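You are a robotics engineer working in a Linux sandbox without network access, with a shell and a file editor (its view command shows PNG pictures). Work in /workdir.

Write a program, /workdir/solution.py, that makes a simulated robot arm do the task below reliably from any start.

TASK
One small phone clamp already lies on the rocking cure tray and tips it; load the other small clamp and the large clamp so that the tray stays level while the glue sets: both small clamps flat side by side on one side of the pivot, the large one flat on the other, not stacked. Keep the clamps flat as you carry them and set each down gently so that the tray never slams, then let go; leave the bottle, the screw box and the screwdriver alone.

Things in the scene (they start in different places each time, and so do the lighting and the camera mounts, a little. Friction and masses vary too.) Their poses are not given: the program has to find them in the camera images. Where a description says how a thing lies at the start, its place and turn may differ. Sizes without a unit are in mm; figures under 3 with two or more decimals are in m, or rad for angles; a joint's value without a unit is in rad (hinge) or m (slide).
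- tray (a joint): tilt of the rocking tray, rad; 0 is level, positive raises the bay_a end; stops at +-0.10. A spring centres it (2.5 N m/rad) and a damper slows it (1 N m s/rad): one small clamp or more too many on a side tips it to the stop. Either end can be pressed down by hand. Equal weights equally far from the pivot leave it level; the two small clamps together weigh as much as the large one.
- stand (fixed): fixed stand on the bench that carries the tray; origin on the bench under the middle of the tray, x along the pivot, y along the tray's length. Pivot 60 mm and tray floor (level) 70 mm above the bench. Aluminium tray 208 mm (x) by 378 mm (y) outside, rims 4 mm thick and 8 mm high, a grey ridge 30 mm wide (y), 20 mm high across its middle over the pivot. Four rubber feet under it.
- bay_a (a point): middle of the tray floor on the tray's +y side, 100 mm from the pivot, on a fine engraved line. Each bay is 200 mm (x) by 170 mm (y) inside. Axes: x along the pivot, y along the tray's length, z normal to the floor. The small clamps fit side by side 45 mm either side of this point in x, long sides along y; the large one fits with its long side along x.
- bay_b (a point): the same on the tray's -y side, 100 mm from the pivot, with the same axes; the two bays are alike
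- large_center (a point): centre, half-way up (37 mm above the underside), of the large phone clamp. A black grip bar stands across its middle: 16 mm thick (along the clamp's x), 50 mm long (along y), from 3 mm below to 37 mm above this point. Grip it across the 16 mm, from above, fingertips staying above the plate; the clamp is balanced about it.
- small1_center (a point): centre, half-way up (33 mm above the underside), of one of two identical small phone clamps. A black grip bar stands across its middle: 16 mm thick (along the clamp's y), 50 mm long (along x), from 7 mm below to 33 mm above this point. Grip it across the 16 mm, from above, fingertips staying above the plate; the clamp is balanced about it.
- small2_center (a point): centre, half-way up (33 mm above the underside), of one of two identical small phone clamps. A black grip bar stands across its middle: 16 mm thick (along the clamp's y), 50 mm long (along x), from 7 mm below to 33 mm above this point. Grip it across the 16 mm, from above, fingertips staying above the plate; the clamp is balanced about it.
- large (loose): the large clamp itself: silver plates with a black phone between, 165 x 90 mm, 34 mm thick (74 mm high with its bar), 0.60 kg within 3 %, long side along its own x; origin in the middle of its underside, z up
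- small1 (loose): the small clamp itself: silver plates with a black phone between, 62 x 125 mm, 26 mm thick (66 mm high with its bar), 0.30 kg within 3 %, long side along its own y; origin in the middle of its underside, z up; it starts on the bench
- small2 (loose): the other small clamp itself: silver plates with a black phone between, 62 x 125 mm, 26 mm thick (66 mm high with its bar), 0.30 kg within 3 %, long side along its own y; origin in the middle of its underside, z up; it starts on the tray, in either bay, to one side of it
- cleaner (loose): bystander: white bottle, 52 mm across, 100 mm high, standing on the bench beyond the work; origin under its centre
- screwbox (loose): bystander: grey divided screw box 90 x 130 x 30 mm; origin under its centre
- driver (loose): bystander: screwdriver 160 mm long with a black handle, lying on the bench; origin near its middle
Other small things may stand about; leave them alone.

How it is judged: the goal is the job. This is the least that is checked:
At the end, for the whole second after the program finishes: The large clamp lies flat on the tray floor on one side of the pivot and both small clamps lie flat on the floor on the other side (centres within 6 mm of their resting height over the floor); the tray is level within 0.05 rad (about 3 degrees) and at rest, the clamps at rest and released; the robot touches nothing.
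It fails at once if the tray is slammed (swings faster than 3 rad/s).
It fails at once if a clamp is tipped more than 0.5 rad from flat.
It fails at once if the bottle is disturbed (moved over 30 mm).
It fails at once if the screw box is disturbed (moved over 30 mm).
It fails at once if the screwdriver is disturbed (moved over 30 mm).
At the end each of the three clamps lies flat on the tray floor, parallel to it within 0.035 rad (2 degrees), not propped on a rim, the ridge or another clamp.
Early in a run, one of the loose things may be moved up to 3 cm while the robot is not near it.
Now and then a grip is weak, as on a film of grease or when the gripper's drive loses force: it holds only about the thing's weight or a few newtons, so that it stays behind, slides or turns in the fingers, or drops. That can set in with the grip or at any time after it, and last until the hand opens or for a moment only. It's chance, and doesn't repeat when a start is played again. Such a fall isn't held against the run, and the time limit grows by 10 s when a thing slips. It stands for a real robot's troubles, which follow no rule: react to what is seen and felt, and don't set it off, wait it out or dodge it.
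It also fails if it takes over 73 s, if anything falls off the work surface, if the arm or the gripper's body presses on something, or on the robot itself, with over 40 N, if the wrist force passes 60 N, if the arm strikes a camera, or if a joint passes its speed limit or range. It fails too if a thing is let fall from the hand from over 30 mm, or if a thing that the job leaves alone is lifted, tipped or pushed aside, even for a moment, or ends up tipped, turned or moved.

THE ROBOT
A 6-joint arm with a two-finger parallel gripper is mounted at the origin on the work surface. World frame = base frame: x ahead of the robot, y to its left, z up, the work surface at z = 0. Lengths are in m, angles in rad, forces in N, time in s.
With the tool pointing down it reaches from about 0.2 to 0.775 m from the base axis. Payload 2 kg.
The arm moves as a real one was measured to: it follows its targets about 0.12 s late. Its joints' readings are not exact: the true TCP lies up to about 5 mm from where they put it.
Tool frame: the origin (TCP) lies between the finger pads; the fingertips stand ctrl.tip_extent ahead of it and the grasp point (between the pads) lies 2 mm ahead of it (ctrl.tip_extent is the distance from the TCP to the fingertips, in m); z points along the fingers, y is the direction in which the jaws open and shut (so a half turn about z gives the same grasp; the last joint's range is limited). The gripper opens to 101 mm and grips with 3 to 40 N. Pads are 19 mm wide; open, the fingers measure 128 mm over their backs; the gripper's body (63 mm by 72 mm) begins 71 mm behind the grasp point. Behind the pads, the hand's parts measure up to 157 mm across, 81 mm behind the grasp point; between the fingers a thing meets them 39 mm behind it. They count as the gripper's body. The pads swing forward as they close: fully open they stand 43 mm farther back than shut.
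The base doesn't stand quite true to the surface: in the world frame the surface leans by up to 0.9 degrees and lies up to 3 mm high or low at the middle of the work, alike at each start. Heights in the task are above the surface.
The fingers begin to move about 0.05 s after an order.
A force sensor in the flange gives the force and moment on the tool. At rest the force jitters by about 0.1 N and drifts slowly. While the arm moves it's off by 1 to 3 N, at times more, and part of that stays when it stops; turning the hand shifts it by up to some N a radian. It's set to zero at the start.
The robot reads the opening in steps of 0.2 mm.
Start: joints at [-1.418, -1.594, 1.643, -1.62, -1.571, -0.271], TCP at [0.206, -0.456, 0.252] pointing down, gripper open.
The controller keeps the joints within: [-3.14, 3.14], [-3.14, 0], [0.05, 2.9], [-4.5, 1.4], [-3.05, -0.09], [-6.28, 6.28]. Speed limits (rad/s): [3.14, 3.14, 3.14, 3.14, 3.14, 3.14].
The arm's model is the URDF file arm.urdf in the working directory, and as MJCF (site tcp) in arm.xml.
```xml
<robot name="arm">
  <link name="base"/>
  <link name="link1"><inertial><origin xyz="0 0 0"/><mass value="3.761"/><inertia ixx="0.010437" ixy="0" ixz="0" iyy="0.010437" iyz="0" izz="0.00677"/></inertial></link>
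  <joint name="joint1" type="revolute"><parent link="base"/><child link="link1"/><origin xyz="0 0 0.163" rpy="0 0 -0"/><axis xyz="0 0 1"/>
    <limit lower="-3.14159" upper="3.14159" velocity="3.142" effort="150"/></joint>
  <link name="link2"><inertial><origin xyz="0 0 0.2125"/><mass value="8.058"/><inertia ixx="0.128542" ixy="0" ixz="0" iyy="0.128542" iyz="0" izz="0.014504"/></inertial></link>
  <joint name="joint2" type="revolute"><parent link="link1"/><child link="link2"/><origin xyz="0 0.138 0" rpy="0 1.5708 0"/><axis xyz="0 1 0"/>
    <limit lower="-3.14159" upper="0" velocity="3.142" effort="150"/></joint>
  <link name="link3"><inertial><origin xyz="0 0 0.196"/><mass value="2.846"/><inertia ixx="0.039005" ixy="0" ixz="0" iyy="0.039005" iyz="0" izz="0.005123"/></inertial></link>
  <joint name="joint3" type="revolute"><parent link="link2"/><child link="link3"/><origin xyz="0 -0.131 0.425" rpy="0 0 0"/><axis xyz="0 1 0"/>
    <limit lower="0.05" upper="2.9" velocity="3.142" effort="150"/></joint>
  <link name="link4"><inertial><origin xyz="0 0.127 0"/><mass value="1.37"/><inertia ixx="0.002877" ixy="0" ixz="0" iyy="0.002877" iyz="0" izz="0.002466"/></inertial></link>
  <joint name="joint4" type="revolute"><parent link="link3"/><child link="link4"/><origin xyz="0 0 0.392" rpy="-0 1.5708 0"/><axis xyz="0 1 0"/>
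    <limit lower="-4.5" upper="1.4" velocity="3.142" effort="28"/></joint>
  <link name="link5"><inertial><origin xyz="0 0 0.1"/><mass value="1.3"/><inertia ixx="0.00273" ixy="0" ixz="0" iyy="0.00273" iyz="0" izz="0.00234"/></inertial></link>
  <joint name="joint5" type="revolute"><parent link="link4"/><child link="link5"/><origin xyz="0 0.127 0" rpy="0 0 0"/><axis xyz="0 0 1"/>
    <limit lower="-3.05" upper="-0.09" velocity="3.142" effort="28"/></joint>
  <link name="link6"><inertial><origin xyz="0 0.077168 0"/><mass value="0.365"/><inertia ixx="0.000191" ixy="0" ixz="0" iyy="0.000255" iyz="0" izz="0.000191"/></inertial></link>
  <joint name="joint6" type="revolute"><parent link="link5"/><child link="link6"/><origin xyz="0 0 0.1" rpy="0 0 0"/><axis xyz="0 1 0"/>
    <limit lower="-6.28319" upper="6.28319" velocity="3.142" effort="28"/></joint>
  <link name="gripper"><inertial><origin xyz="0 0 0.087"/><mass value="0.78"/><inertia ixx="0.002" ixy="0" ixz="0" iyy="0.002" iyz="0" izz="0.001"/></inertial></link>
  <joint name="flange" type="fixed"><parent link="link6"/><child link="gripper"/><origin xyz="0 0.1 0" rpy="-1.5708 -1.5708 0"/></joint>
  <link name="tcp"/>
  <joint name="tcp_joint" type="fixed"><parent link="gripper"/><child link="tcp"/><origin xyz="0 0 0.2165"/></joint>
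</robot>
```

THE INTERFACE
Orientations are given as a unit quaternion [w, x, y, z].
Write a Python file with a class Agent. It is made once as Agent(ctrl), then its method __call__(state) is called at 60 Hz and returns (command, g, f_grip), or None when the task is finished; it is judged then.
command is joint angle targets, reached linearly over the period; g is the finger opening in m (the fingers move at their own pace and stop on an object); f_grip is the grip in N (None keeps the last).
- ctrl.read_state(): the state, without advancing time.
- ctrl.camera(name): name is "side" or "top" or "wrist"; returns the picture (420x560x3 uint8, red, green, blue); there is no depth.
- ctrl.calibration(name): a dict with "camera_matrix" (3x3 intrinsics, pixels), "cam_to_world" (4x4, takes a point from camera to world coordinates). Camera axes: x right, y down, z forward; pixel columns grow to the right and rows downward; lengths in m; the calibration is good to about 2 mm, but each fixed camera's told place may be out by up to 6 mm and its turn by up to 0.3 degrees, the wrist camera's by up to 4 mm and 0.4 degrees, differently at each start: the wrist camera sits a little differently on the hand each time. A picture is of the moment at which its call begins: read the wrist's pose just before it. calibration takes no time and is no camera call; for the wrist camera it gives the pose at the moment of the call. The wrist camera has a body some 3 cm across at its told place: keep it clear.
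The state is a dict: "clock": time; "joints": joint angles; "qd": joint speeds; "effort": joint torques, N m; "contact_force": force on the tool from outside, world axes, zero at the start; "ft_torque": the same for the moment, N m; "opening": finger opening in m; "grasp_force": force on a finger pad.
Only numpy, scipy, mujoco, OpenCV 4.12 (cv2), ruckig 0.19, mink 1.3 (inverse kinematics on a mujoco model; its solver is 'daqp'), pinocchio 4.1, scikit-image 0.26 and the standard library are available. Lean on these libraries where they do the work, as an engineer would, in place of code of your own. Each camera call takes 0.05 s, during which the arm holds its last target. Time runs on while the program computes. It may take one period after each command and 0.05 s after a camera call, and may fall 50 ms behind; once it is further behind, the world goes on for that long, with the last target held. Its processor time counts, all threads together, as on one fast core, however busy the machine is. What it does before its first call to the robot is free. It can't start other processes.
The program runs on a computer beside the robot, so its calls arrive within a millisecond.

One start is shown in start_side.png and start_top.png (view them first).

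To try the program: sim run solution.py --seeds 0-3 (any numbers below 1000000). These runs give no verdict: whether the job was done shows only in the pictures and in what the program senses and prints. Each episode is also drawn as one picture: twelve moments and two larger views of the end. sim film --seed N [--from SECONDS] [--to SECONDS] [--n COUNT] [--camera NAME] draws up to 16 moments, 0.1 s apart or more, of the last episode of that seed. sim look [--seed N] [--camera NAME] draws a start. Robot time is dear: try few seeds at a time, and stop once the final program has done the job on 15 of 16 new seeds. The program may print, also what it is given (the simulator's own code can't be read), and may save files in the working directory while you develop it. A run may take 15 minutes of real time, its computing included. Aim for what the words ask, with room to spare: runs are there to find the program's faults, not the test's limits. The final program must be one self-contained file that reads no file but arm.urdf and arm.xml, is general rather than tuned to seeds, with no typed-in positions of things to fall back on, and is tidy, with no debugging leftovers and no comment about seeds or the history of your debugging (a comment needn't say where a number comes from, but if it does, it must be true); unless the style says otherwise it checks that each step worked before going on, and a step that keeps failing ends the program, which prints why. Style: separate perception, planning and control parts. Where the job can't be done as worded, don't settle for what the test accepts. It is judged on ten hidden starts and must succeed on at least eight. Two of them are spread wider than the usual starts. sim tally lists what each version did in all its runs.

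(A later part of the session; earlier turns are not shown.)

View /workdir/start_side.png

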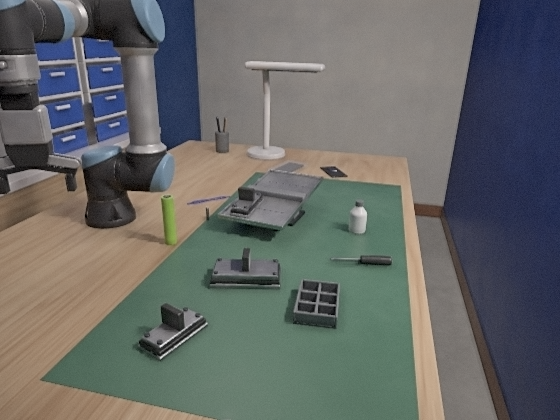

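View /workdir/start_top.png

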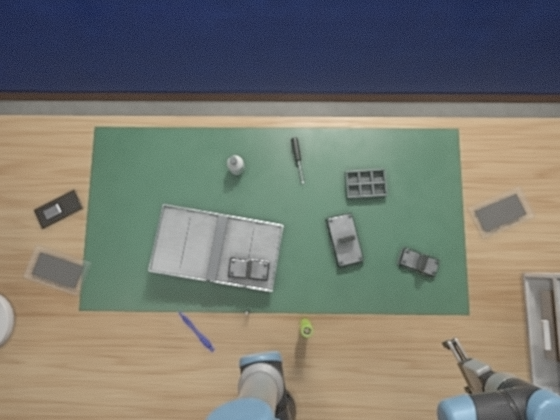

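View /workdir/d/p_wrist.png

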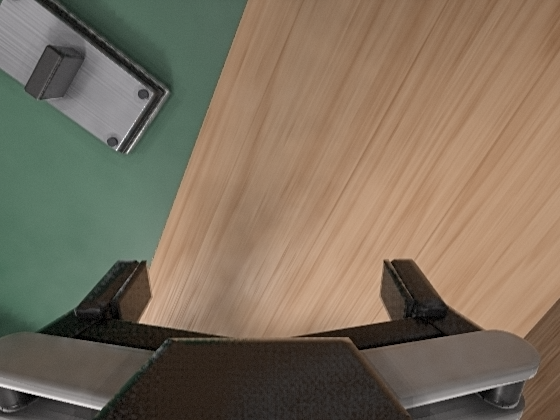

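```bash
cd /workdir; python3 -c "
import cv2,numpy as np
im=[cv2.resize(cv2.imread(f'pics/look_{i}.png')[130:330,100:480],None,fx=2.5,fy=2.5,interpolation=cv2.INTER_CUBIC) for i in (2,3,5,8,11,12)]
cv2.imwrite('m.png',np.vstack([np.hstack(im[i:i+2]) for i in range(0,6,2)]))
cv2.imwrite('m2.png',np.hstack([cv2.resize(cv2.imread('d/p_wrist.png')[:180,:200],None,fx=4,fy=4,interpolation=cv2.INTER_CUBIC),cv2.resize(cv2.imread('d/p_side.png')[160:370,120:360],(823,720),interpolation=cv2.INTER_CUBIC)]))"
```

View /workdir/m.png

View /workdir/m2.png

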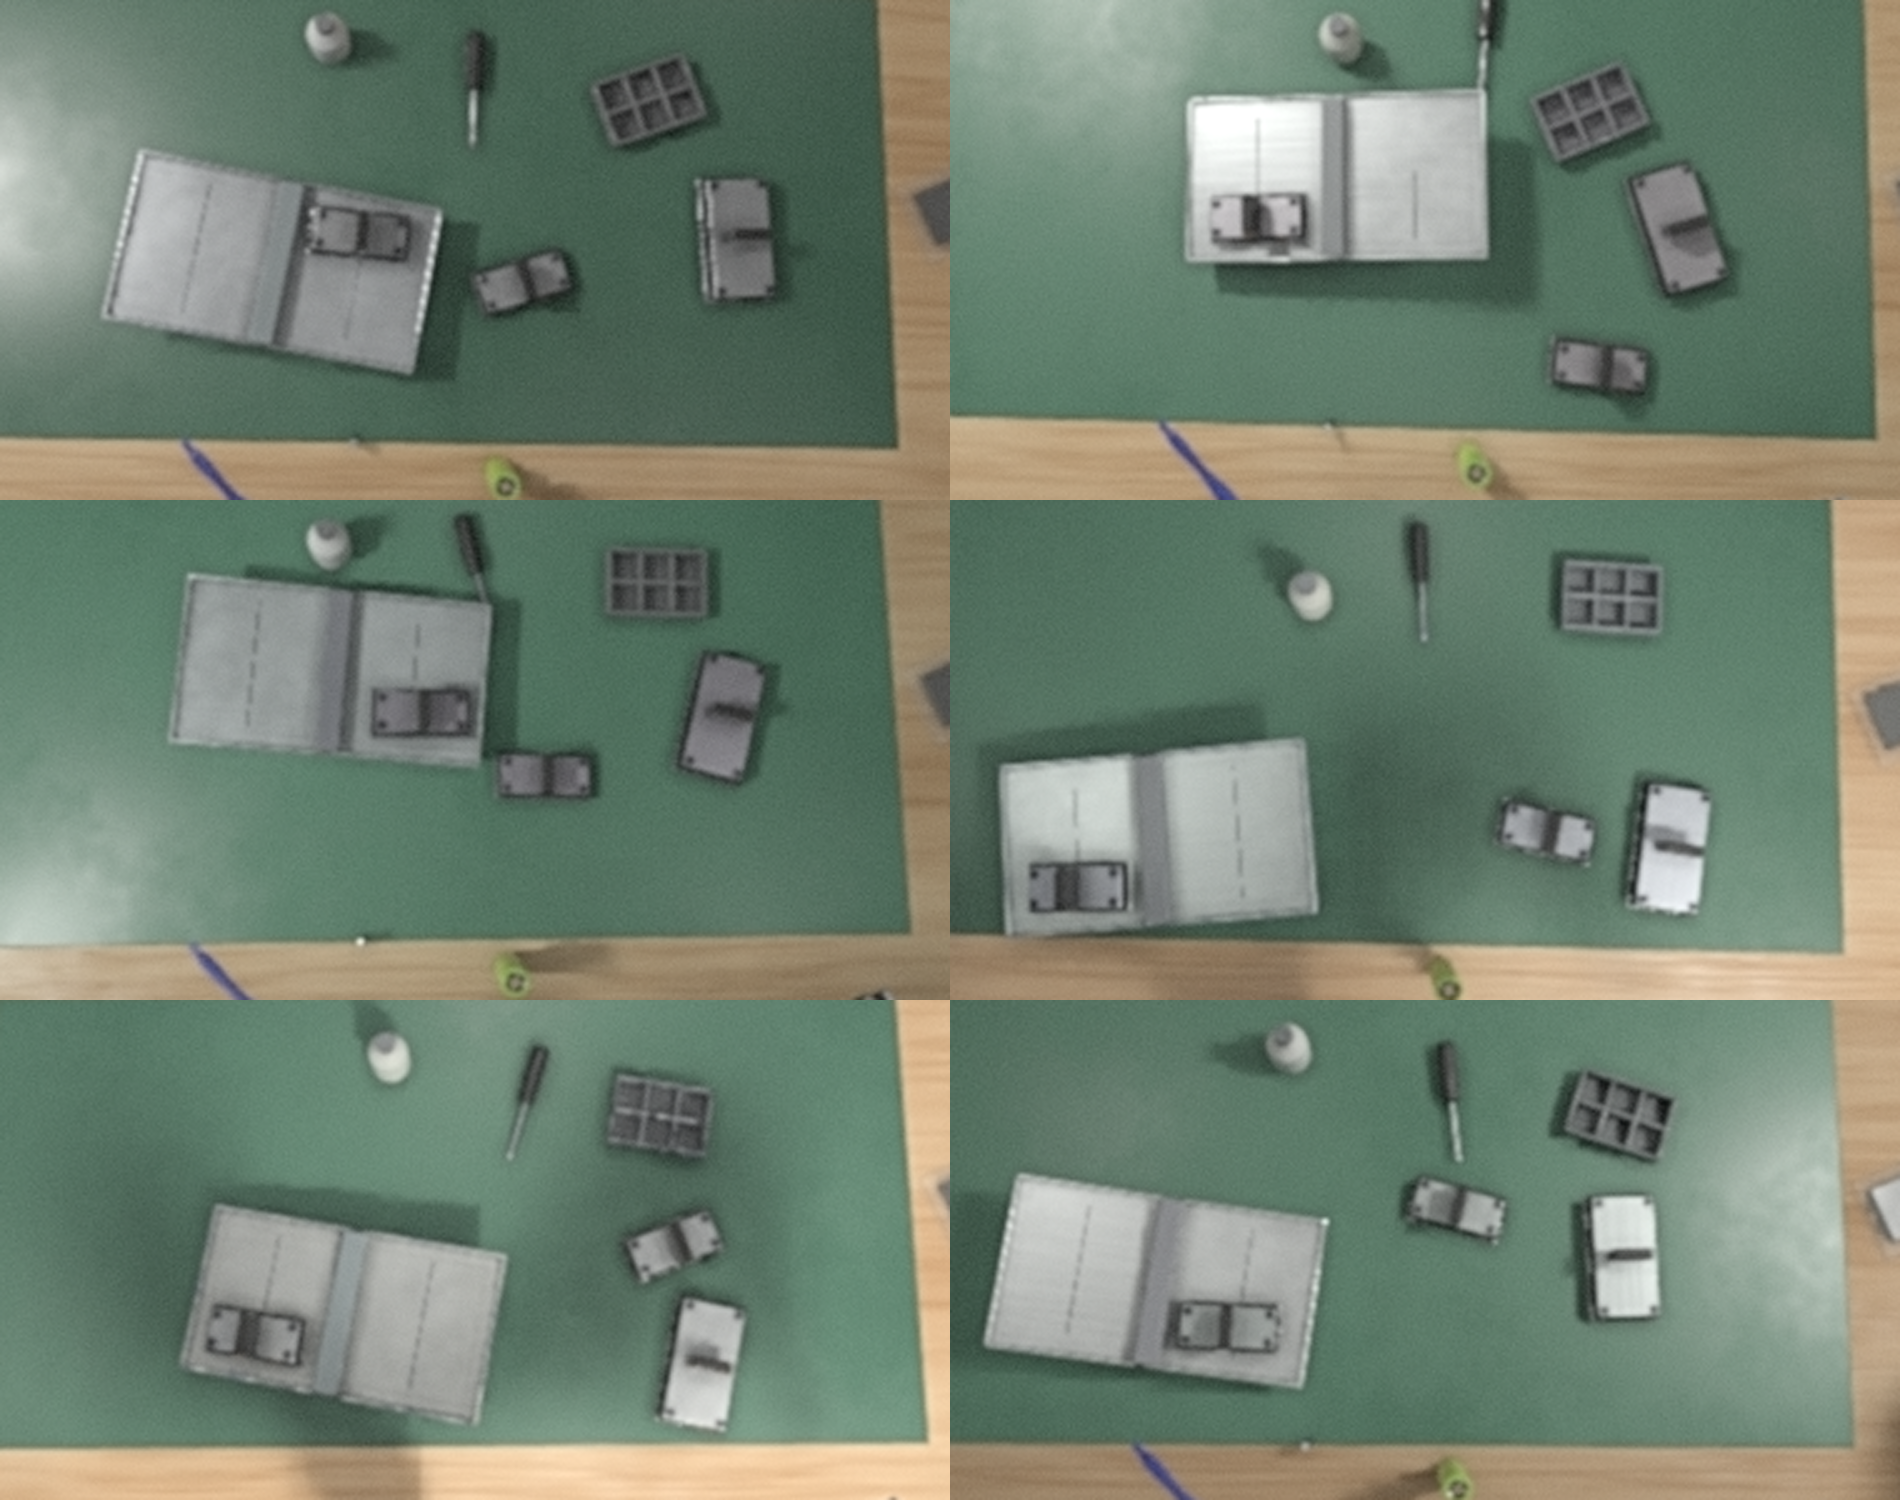

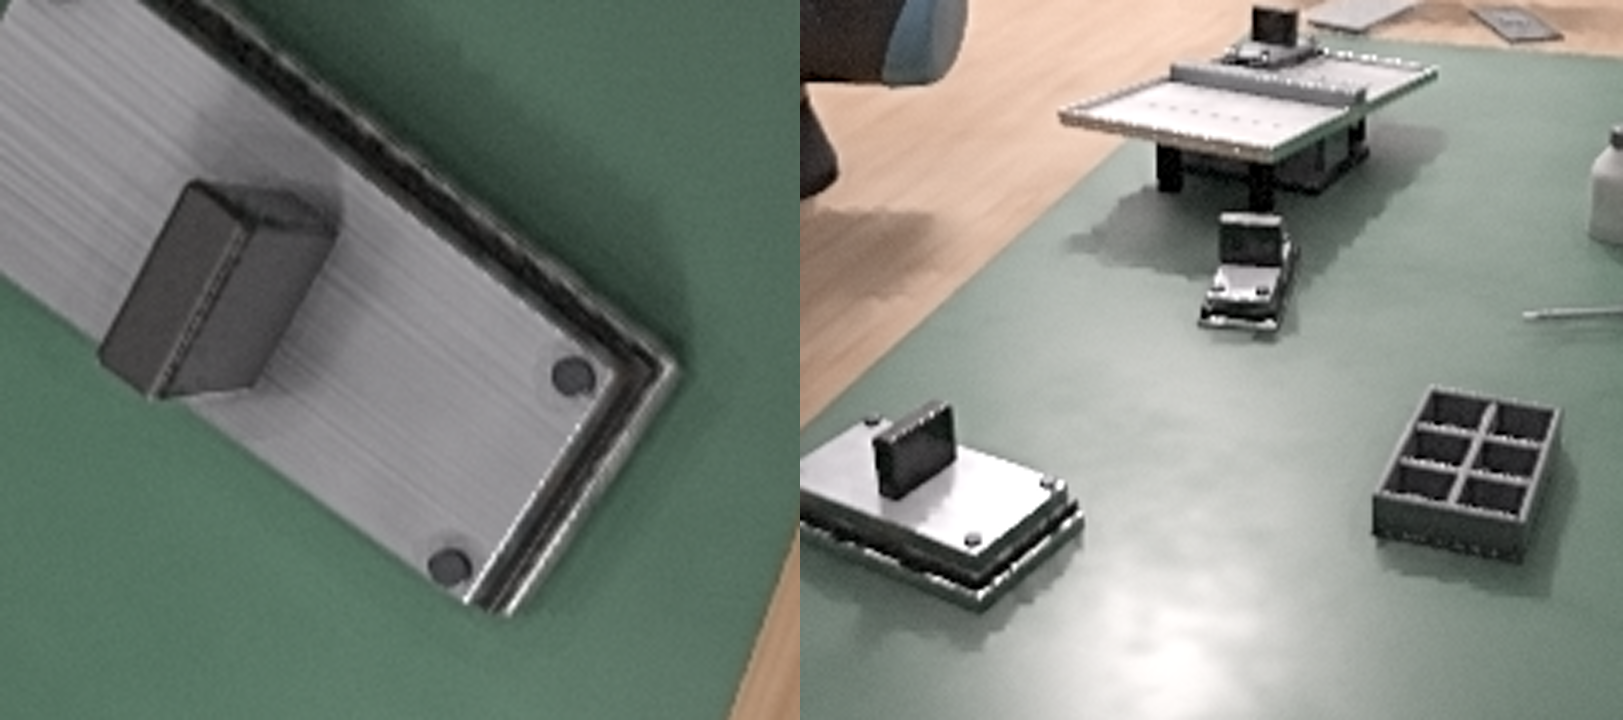

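```bash
cd /workdir; cat > base.py <<'E'
import numpy as np, cv2, mujoco, pickle
from scipy.spatial.transform import Rotation as Rot
np.set_printoptions(precision=4,suppress=True,linewidth=150)
DT=1/60
class Kin:
    def __init__(s):
        s.m=mujoco.MjModel.from_xml_path('arm.xml');s.d=mujoco.MjData(s.m)
    def fk(s,q):
        s.d.qpos[:]=q;mujoco.mj_kinematics(s.m,s.d)
        T=np.eye(4);T[:3,:3]=s.d.site_xmat[0].reshape(3,3);T[:3,3]=s.d.site_xpos[0];return T
    def ik(s,T,q):
        q=q.copy();J=np.zeros((6,6))
        for i in range(30):
            C=s.fk(q);e=np.r_[T[:3,3]-C[:3,3],Rot.from_matrix(T[:3,:3]@C[:3,:3].T).as_rotvec()]
            if np.abs(e).max()<1e-6:break
            mujoco.mj_comPos(s.m,s.d);mujoco.mj_jacSite(s.m,s.d,J[:3],J[3:],0)
            q+=np.linalg.solve(J,e)
        return q
def down(p,yaw):
    T=np.eye(4);T[:3,:3]=Rot.from_euler('z',yaw).as_matrix()@np.diag([1,-1,-1.]);T[:3,3]=p;return T
class Base:
    def __init__(s,ctrl):
        s.c=ctrl;s.k=Kin();s.st=ctrl.read_state();s.q=s.st['joints'].copy();s.g=0.1;s.f=40;s.log=[];s.shots=[];s.gen=s.run()
    def __call__(s,st):
        s.st=st;s.log.append(dict(st,cmd=s.q.copy()))
        try: next(s.gen)
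        except StopIteration:
            pickle.dump((s.log,s.shots),open(s.out,'wb'));return None
        return s.q,s.g,s.f
    def move(s,T,dur):
        A=s.k.fk(s.q);rv=Rot.from_matrix(T[:3,:3]@A[:3,:3].T).as_rotvec();n=int(dur/DT)
        for i in range(1,n+1):
            u=i/n;u=u**3*(10-15*u+6*u*u);X=np.eye(4);X[:3,3]=A[:3,3]+u*(T[:3,3]-A[:3,3]);X[:3,:3]=Rot.from_rotvec(u*rv).as_matrix()@A[:3,:3]
            s.q=s.k.ik(X,s.q);yield
    def wait(s,t):
        for i in range(int(t/DT)):yield
    def shot(s,n,tag=''):
        st=s.c.read_state();c=s.c.calibration(n);im=s.c.camera(n)
        s.shots.append(dict(name=n,tag=tag,K=c['camera_matrix'],T=c['cam_to_world'],im=im,tcp=s.k.fk(st['joints']),st=st))
        if n=='wrist':print(tag,(np.linalg.inv(s.k.fk(st['joints']))@c['cam_to_world'])[:3,3],st['contact_force'],s.k.fk(st['joints'])[:3,3]-s.k.fk(s.q)[:3,3])
E
python3 -c "
import cv2,numpy as np
im=cv2.imread('d/p_top.png')
K=np.array([[376.8483,0,282.0795],[0,376.8483,211.7202],[0,0,1]]);R=np.array([[-0.0073,-0.9912,0.1322],[-0.9999,0.0062,-0.0087],[0.0078,-0.1323,-0.9912]]);t=np.array([.4417,-.0323,1.2212])
# px = 1mm ; col = 0.6-y ; row = 0.9-x
v,u=np.mgrid[0:800,0:1200];P=np.stack([.9-v/1e3,.6-u/1e3,0*u+.045],-1);c=(P-t)@R@K.T
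cv2.imwrite('m.png',cv2.remap(im,(c[...,0]/c[...,2]).astype('f4'),(c[...,1]/c[...,2]).astype('f4'),cv2.INTER_CUBIC))"
```

View /workdir/m.png

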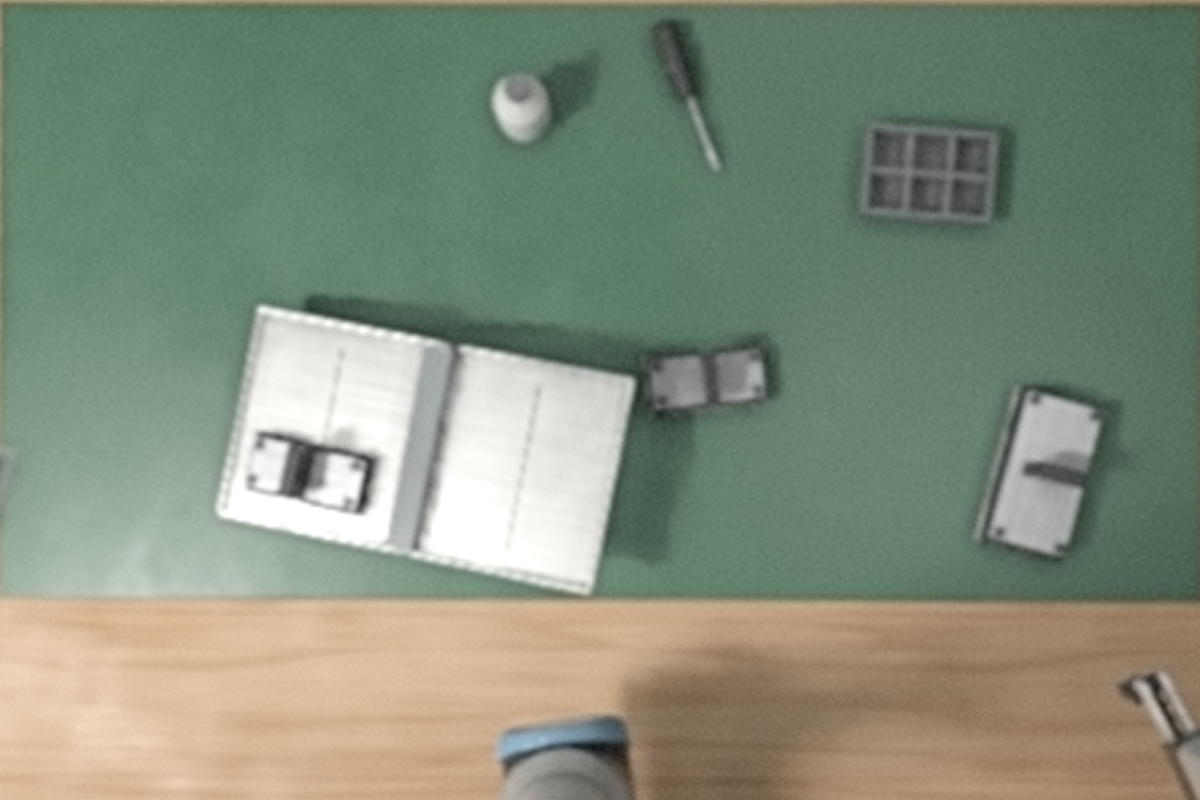

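```bash
cd /workdir; (cat base.py; cat <<'E'
class Agent(Base):
    out='d/e0.pkl'
    def look(s,p,yaw,h,tag,dur=1.3,back=None):
        b=(h+0.156-0.04)*0.28-0.08 if back is None else back
        yield from s.move(down([p[0]+b*np.cos(yaw),p[1]+b*np.sin(yaw),h],yaw),dur);yield from s.wait(.4);s.shot('wrist',tag)
    def run(s):
        s.shot('top');s.shot('side')
        L=(.43,-.447);S=(.52,-.108);Y=(.453,.168);S2=(.43,.285)
        yield from s.look(L,-1.77,.22,'L1')
        yield from s.look(L,-1.77,.13,'L2',.8)
        yield from s.look(L,-.2,.13,'L3')
        yield from s.look(L,1.37,.13,'L4')
        yield from s.look(S,1.67,.17,'S1')
        yield from s.look(S,.1,.13,'S2')
        yield from s.look(S,-1.47,.15,'S3')
        yield from s.look(Y,-1.77,.38,'T1')
        yield from s.look(Y,-.2,.33,'T2')
        s.shot('top');s.shot('side')
        yield from s.look(S2,-.2,.2,'T3')
        yield from s.look((.47,.07),-1.77,.22,'T4')
        yield from s.look(S,.1,.2,'S4')
        s.g=.05
        yield from s.move(down([*S,.1],.1),1);yield from s.wait(.4);s.shot('wrist','pre')
        yield from s.move(down([*S,.056],.1),1);yield from s.wait(.4);s.shot('wrist','at')
        s.g=0;yield from s.wait(1);s.shot('wrist','grip')
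        yield from s.move(down([*S,.16],.1),1.2);yield from s.wait(.4);s.shot('wrist','up')
        yield from s.move(down([.52,.258,.17],-.2),1.8);yield from s.wait(.4);s.shot('wrist','over');s.shot('top');s.shot('side')
        yield from s.move(down([*S,.17],.1),1.8)
        yield from s.move(down([*S,.066],.1),1.2);yield from s.wait(.3)
        f0=s.st['contact_force'][2];z=.066
        while s.st['contact_force'][2]-f0<6 and z>.045:
            z-=.008*DT;s.q=s.k.ik(down([*S,z],.1),s.q);yield
        print('z',z);yield from s.wait(.6);s.g=.05;yield from s.wait(1)
E
) > e0.py; sim run e0.py --seeds 0
python3 -c "
import pickle,cv2,numpy as np
l,sh=pickle.load(open('d/e0.pkl','rb'))
im=[s['im'][:,:,::-1] for s in sh if s['name']=='wrist'];print(len(im))
im+= [sh[-2]['im'][:,:,::-1]]
cv2.imwrite('m.png',np.vstack([np.hstack(im[i:i+3]) for i in range(0,9,3)]))
cv2.imwrite('m2.png',np.vstack([np.hstack(im[i:i+3]) for i in range(9,18,3)]))"; python3 -c "import matplotlib"
```

View /workdir/m.png

View /workdir/m2.png

```text
seed 0: ran (36.24 s, 0.09 s of it while the program computed)
  peaks (forces smoothed over 0.04 s; joint_speed as a share of its limit): {'wrist_N': 10.32, 'joint_speed': 0.96}
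  printed:
    L1 [ 0.0803  0.0081 -0.1559] [ 3.0534 -1.4114 -0.2867] [-0.  0. -0.]
    L2 [ 0.0803  0.0081 -0.1558] [ 3.228  -1.9226 -0.0187] [0. 0. 0.]
    L3 [ 0.0803  0.0081 -0.1558] [-5.3168 -1.2644 -0.2575] [ 0. -0.  0.]
    L4 [ 0.0803  0.0081 -0.1558] [-5.8334 -9.9898 -0.3439] [-0. -0. -0.]
    S1 [ 0.0803  0.0081 -0.1558] [ -4.2179 -11.7969  -0.2772] [ 0. -0.  0.]
    S2 [ 0.0803  0.0081 -0.1558] [-6.7926 -3.6478  0.3688] [0. 0. 0.]
    S3 [ 0.0803  0.0081 -0.1558] [ 1.7232 -0.4416 -0.626 ] [-0.  0. -0.]
    T1 [ 0.0803  0.0081 -0.1558] [ 2.7859 -2.2379 -0.5902] [-0. -0. -0.]
    T2 [ 0.0803  0.0081 -0.1558] [-6.0478 -1.7991  0.1134] [ 0. -0. -0.]
    T3 [ 0.0803  0.0081 -0.1558] [-5.573  -2.1611 -0.1446] [ 0. -0.  0.]
    T4 [ 0.0803  0.0081 -0.1558] [ 2.9876 -1.1509 -0.5233] [0. 0. 0.]
    S4 [ 0.0803  0.0081 -0.1558] [-6.6206 -2.8256 -0.1525] [-0.  0. -0.]
    pre [ 0.0803  0.0082 -0.1558] [-6.6998 -2.5309  0.6296] [-0.  0.  0.]
    at [ 0.0803  0.0081 -0.1558] [-7.0532 -2.7891  0.3748] [ 0.  0. -0.]
    grip [ 0.0803  0.0081 -0.1558] [-7.2006 -2.0361  3.1649] [ 0.0002 -0.      0.0002]
    up [ 0.0803  0.0081 -0.1558] [-6.6458 -2.9467 -3.122 ] [-0.0002  0.0001 -0.0003]
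    over [ 0.0803  0.0081 -0.1558] [-5.6954 -2.011  -3.2866] [-0.0002 -0.     -0.0003]
    z 0.055600000000000066
seed 0 drawn, picture: /workdir/pics/film_2_0.png
1 run
17
Traceback (most recent call last):
  File "<string>", line 1, in <module>
    import matplotlib
ModuleNotFoundError: No module named 'matplotlib'
```

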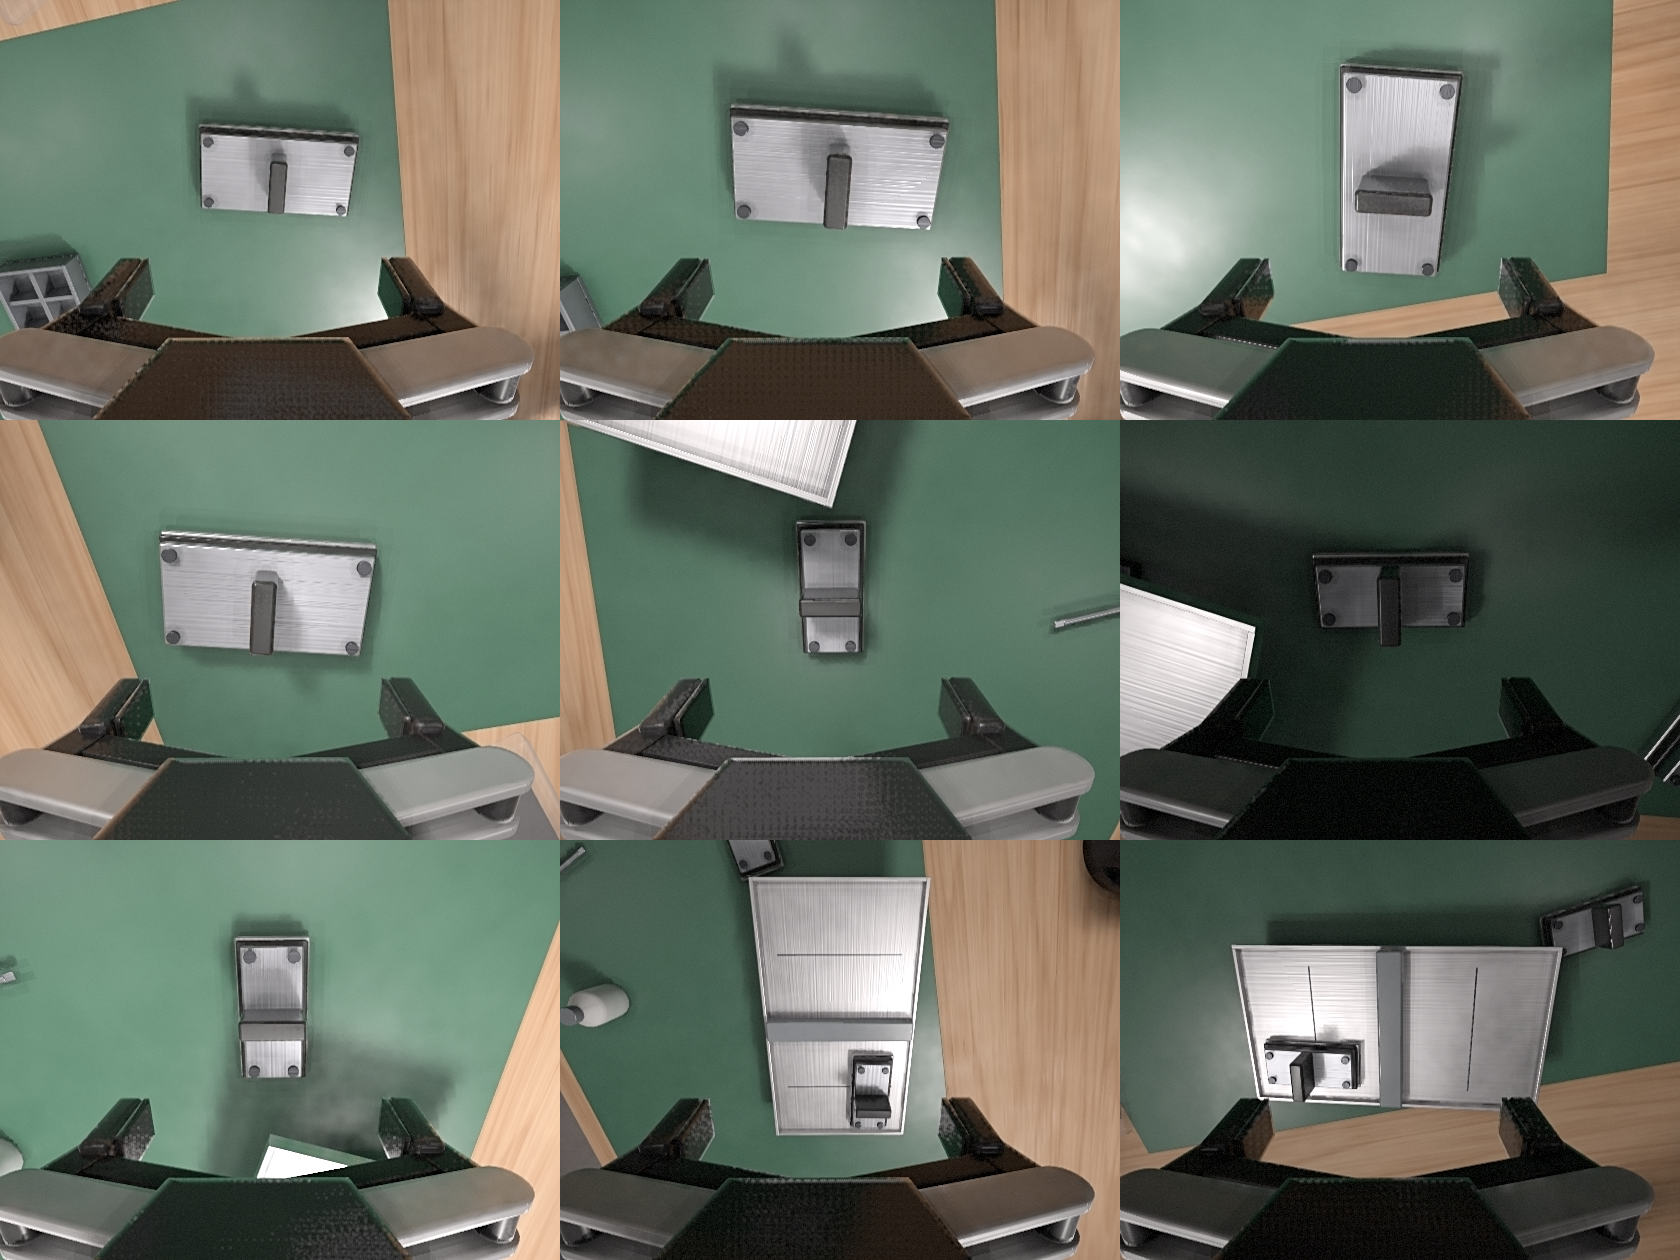

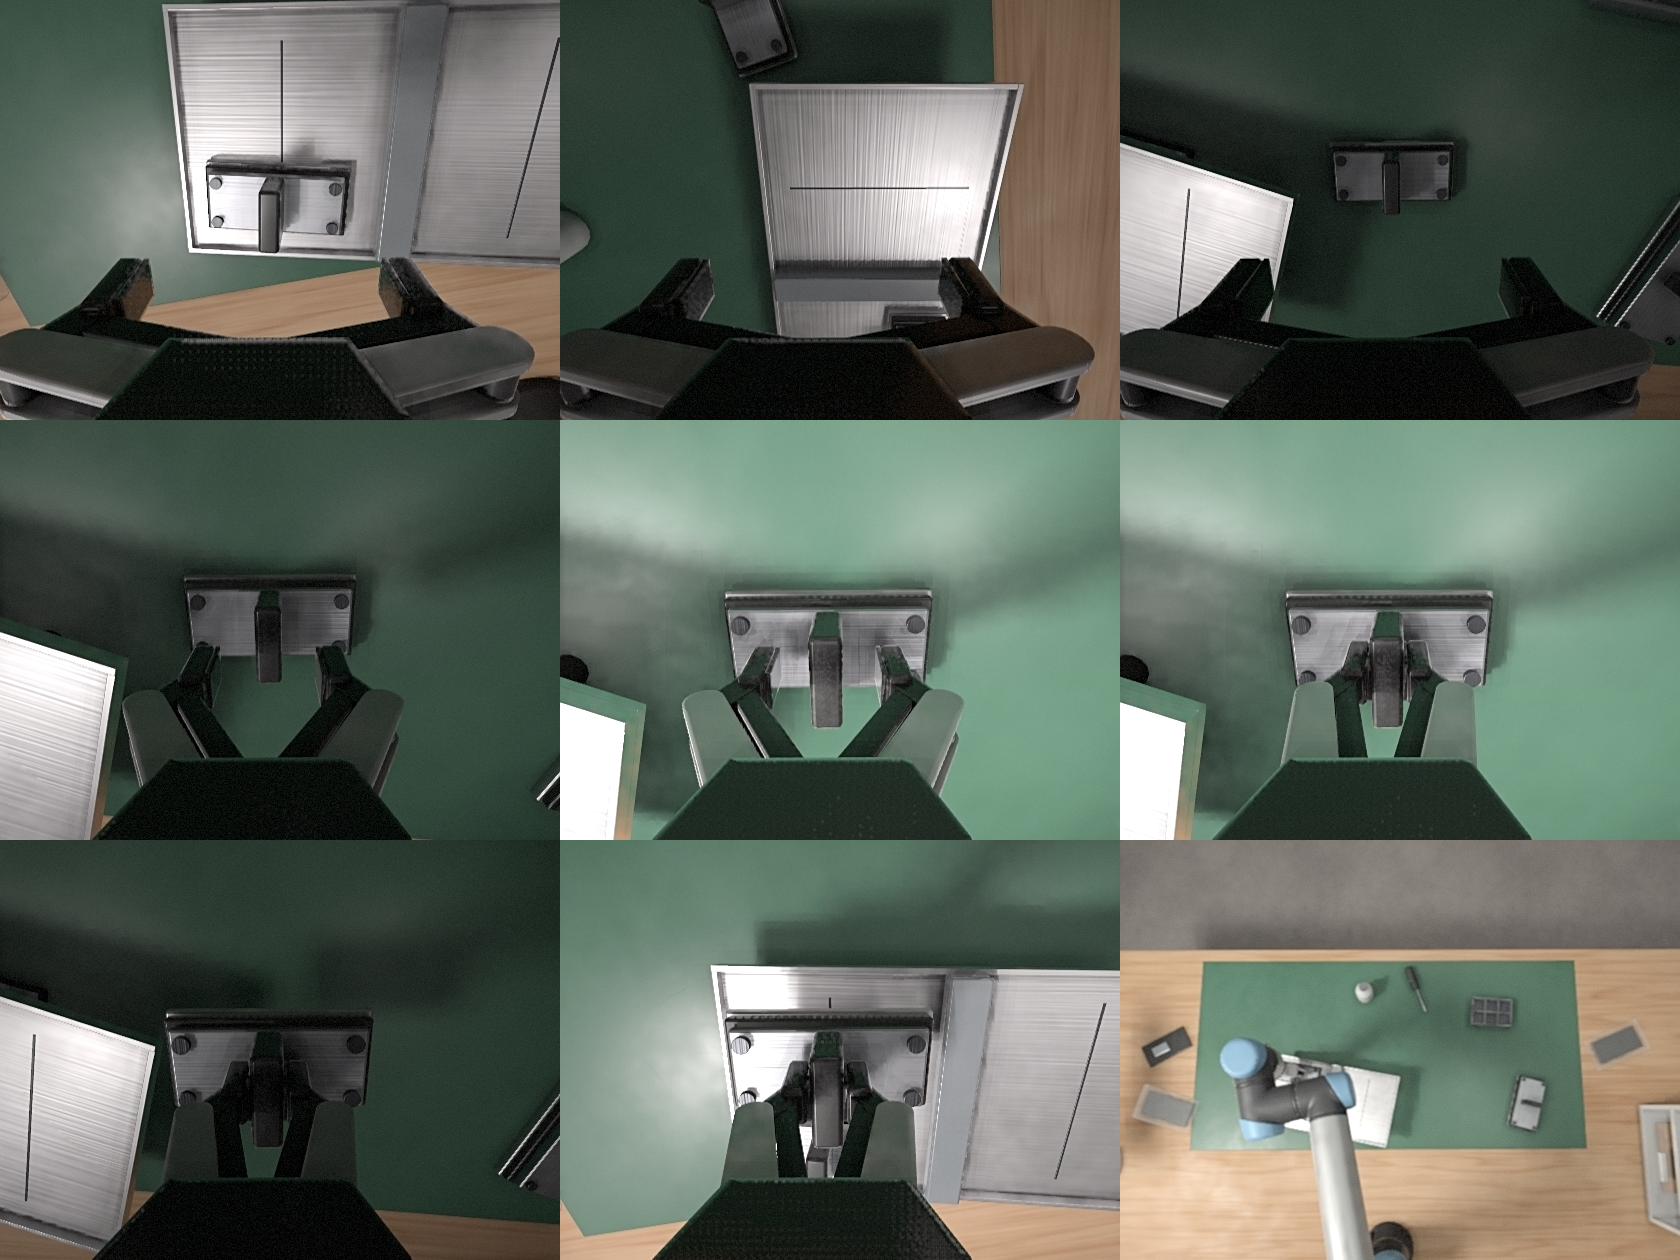

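```bash
cd /workdir; cat > plot.py <<'E'
import numpy as np,cv2
def plot(t,rows,fn,W=1800,H=220):
    ims=[]
    for name,y in rows:
        y=np.array(y,float).reshape(len(t),-1);im=np.full((H,W,3),255,'u1');lo,hi=np.nanmin(y),np.nanmax(y)+1e-9
        X=lambda t_:(60+(t_-t[0])/(t[-1]-t[0])*(W-70))
        for k in np.arange(np.ceil(t[0]),t[-1]):cv2.line(im,(int(X(k)),0),(int(X(k)),H),(230,)*3);cv2.putText(im,str(int(k)),(int(X(k)),H-2),0,.35,(0,0,0))
        for v in np.linspace(lo,hi,5):
            yy=int(H-15-(v-lo)/(hi-lo)*(H-30));cv2.line(im,(60,yy),(W,yy),(230,)*3);cv2.putText(im,'%.3g'%v,(0,yy+4),0,.4,(0,0,0))
        for j in range(y.shape[1]):cv2.polylines(im,[np.c_[X(np.array(t)),H-15-(y[:,j]-lo)/(hi-lo)*(H-30)].astype('i4')],False,[(0,0,255),(0,160,0),(255,0,0)][j%3])
        cv2.putText(im,name,(70,14),0,.5,(0,0,0));ims.append(im)
    cv2.imwrite(fn,np.vstack(ims))
E
python3 -c "
import pickle,cv2,numpy as np
from plot import *;from base import *
l,sh=pickle.load(open('d/e0.pkl','rb'));k=Kin()
l=[s for s in l if s['clock']>19]
t=[s['clock'] for s in l]
plot(t,[('fz',[s['contact_force'][2] for s in l]),('fxy',[s['contact_force'][:2] for s in l]),('tq',[s['ft_torque'] for s in l]),('z',[[k.fk(s['joints'])[2,3],k.fk(s['cmd'])[2,3]] for s in l]),('open',[s['opening'] for s in l]),('gf',[s['grasp_force'] for s in l])],'m.png')
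D={s['tag']:s['im'][:,:,::-1] for s in sh}
z=lambda n,x,y:cv2.resize(D[n][y:y+170,x:x+240],None,fx=4,fy=4,interpolation=cv2.INTER_CUBIC)
cv2.imwrite('m2.png',np.vstack([np.hstack([z('L2',160,80),z('L4',150,90)]),np.hstack([z('at',150,150),z('T3',150,110)])]))
print([s['opening'] for s in l if 26<s['clock']<26.1])
"
```

View /workdir/m.png

View /workdir/m2.png

```text
[0.015147, 0.015147, 0.015147, 0.015147, 0.015147]
```

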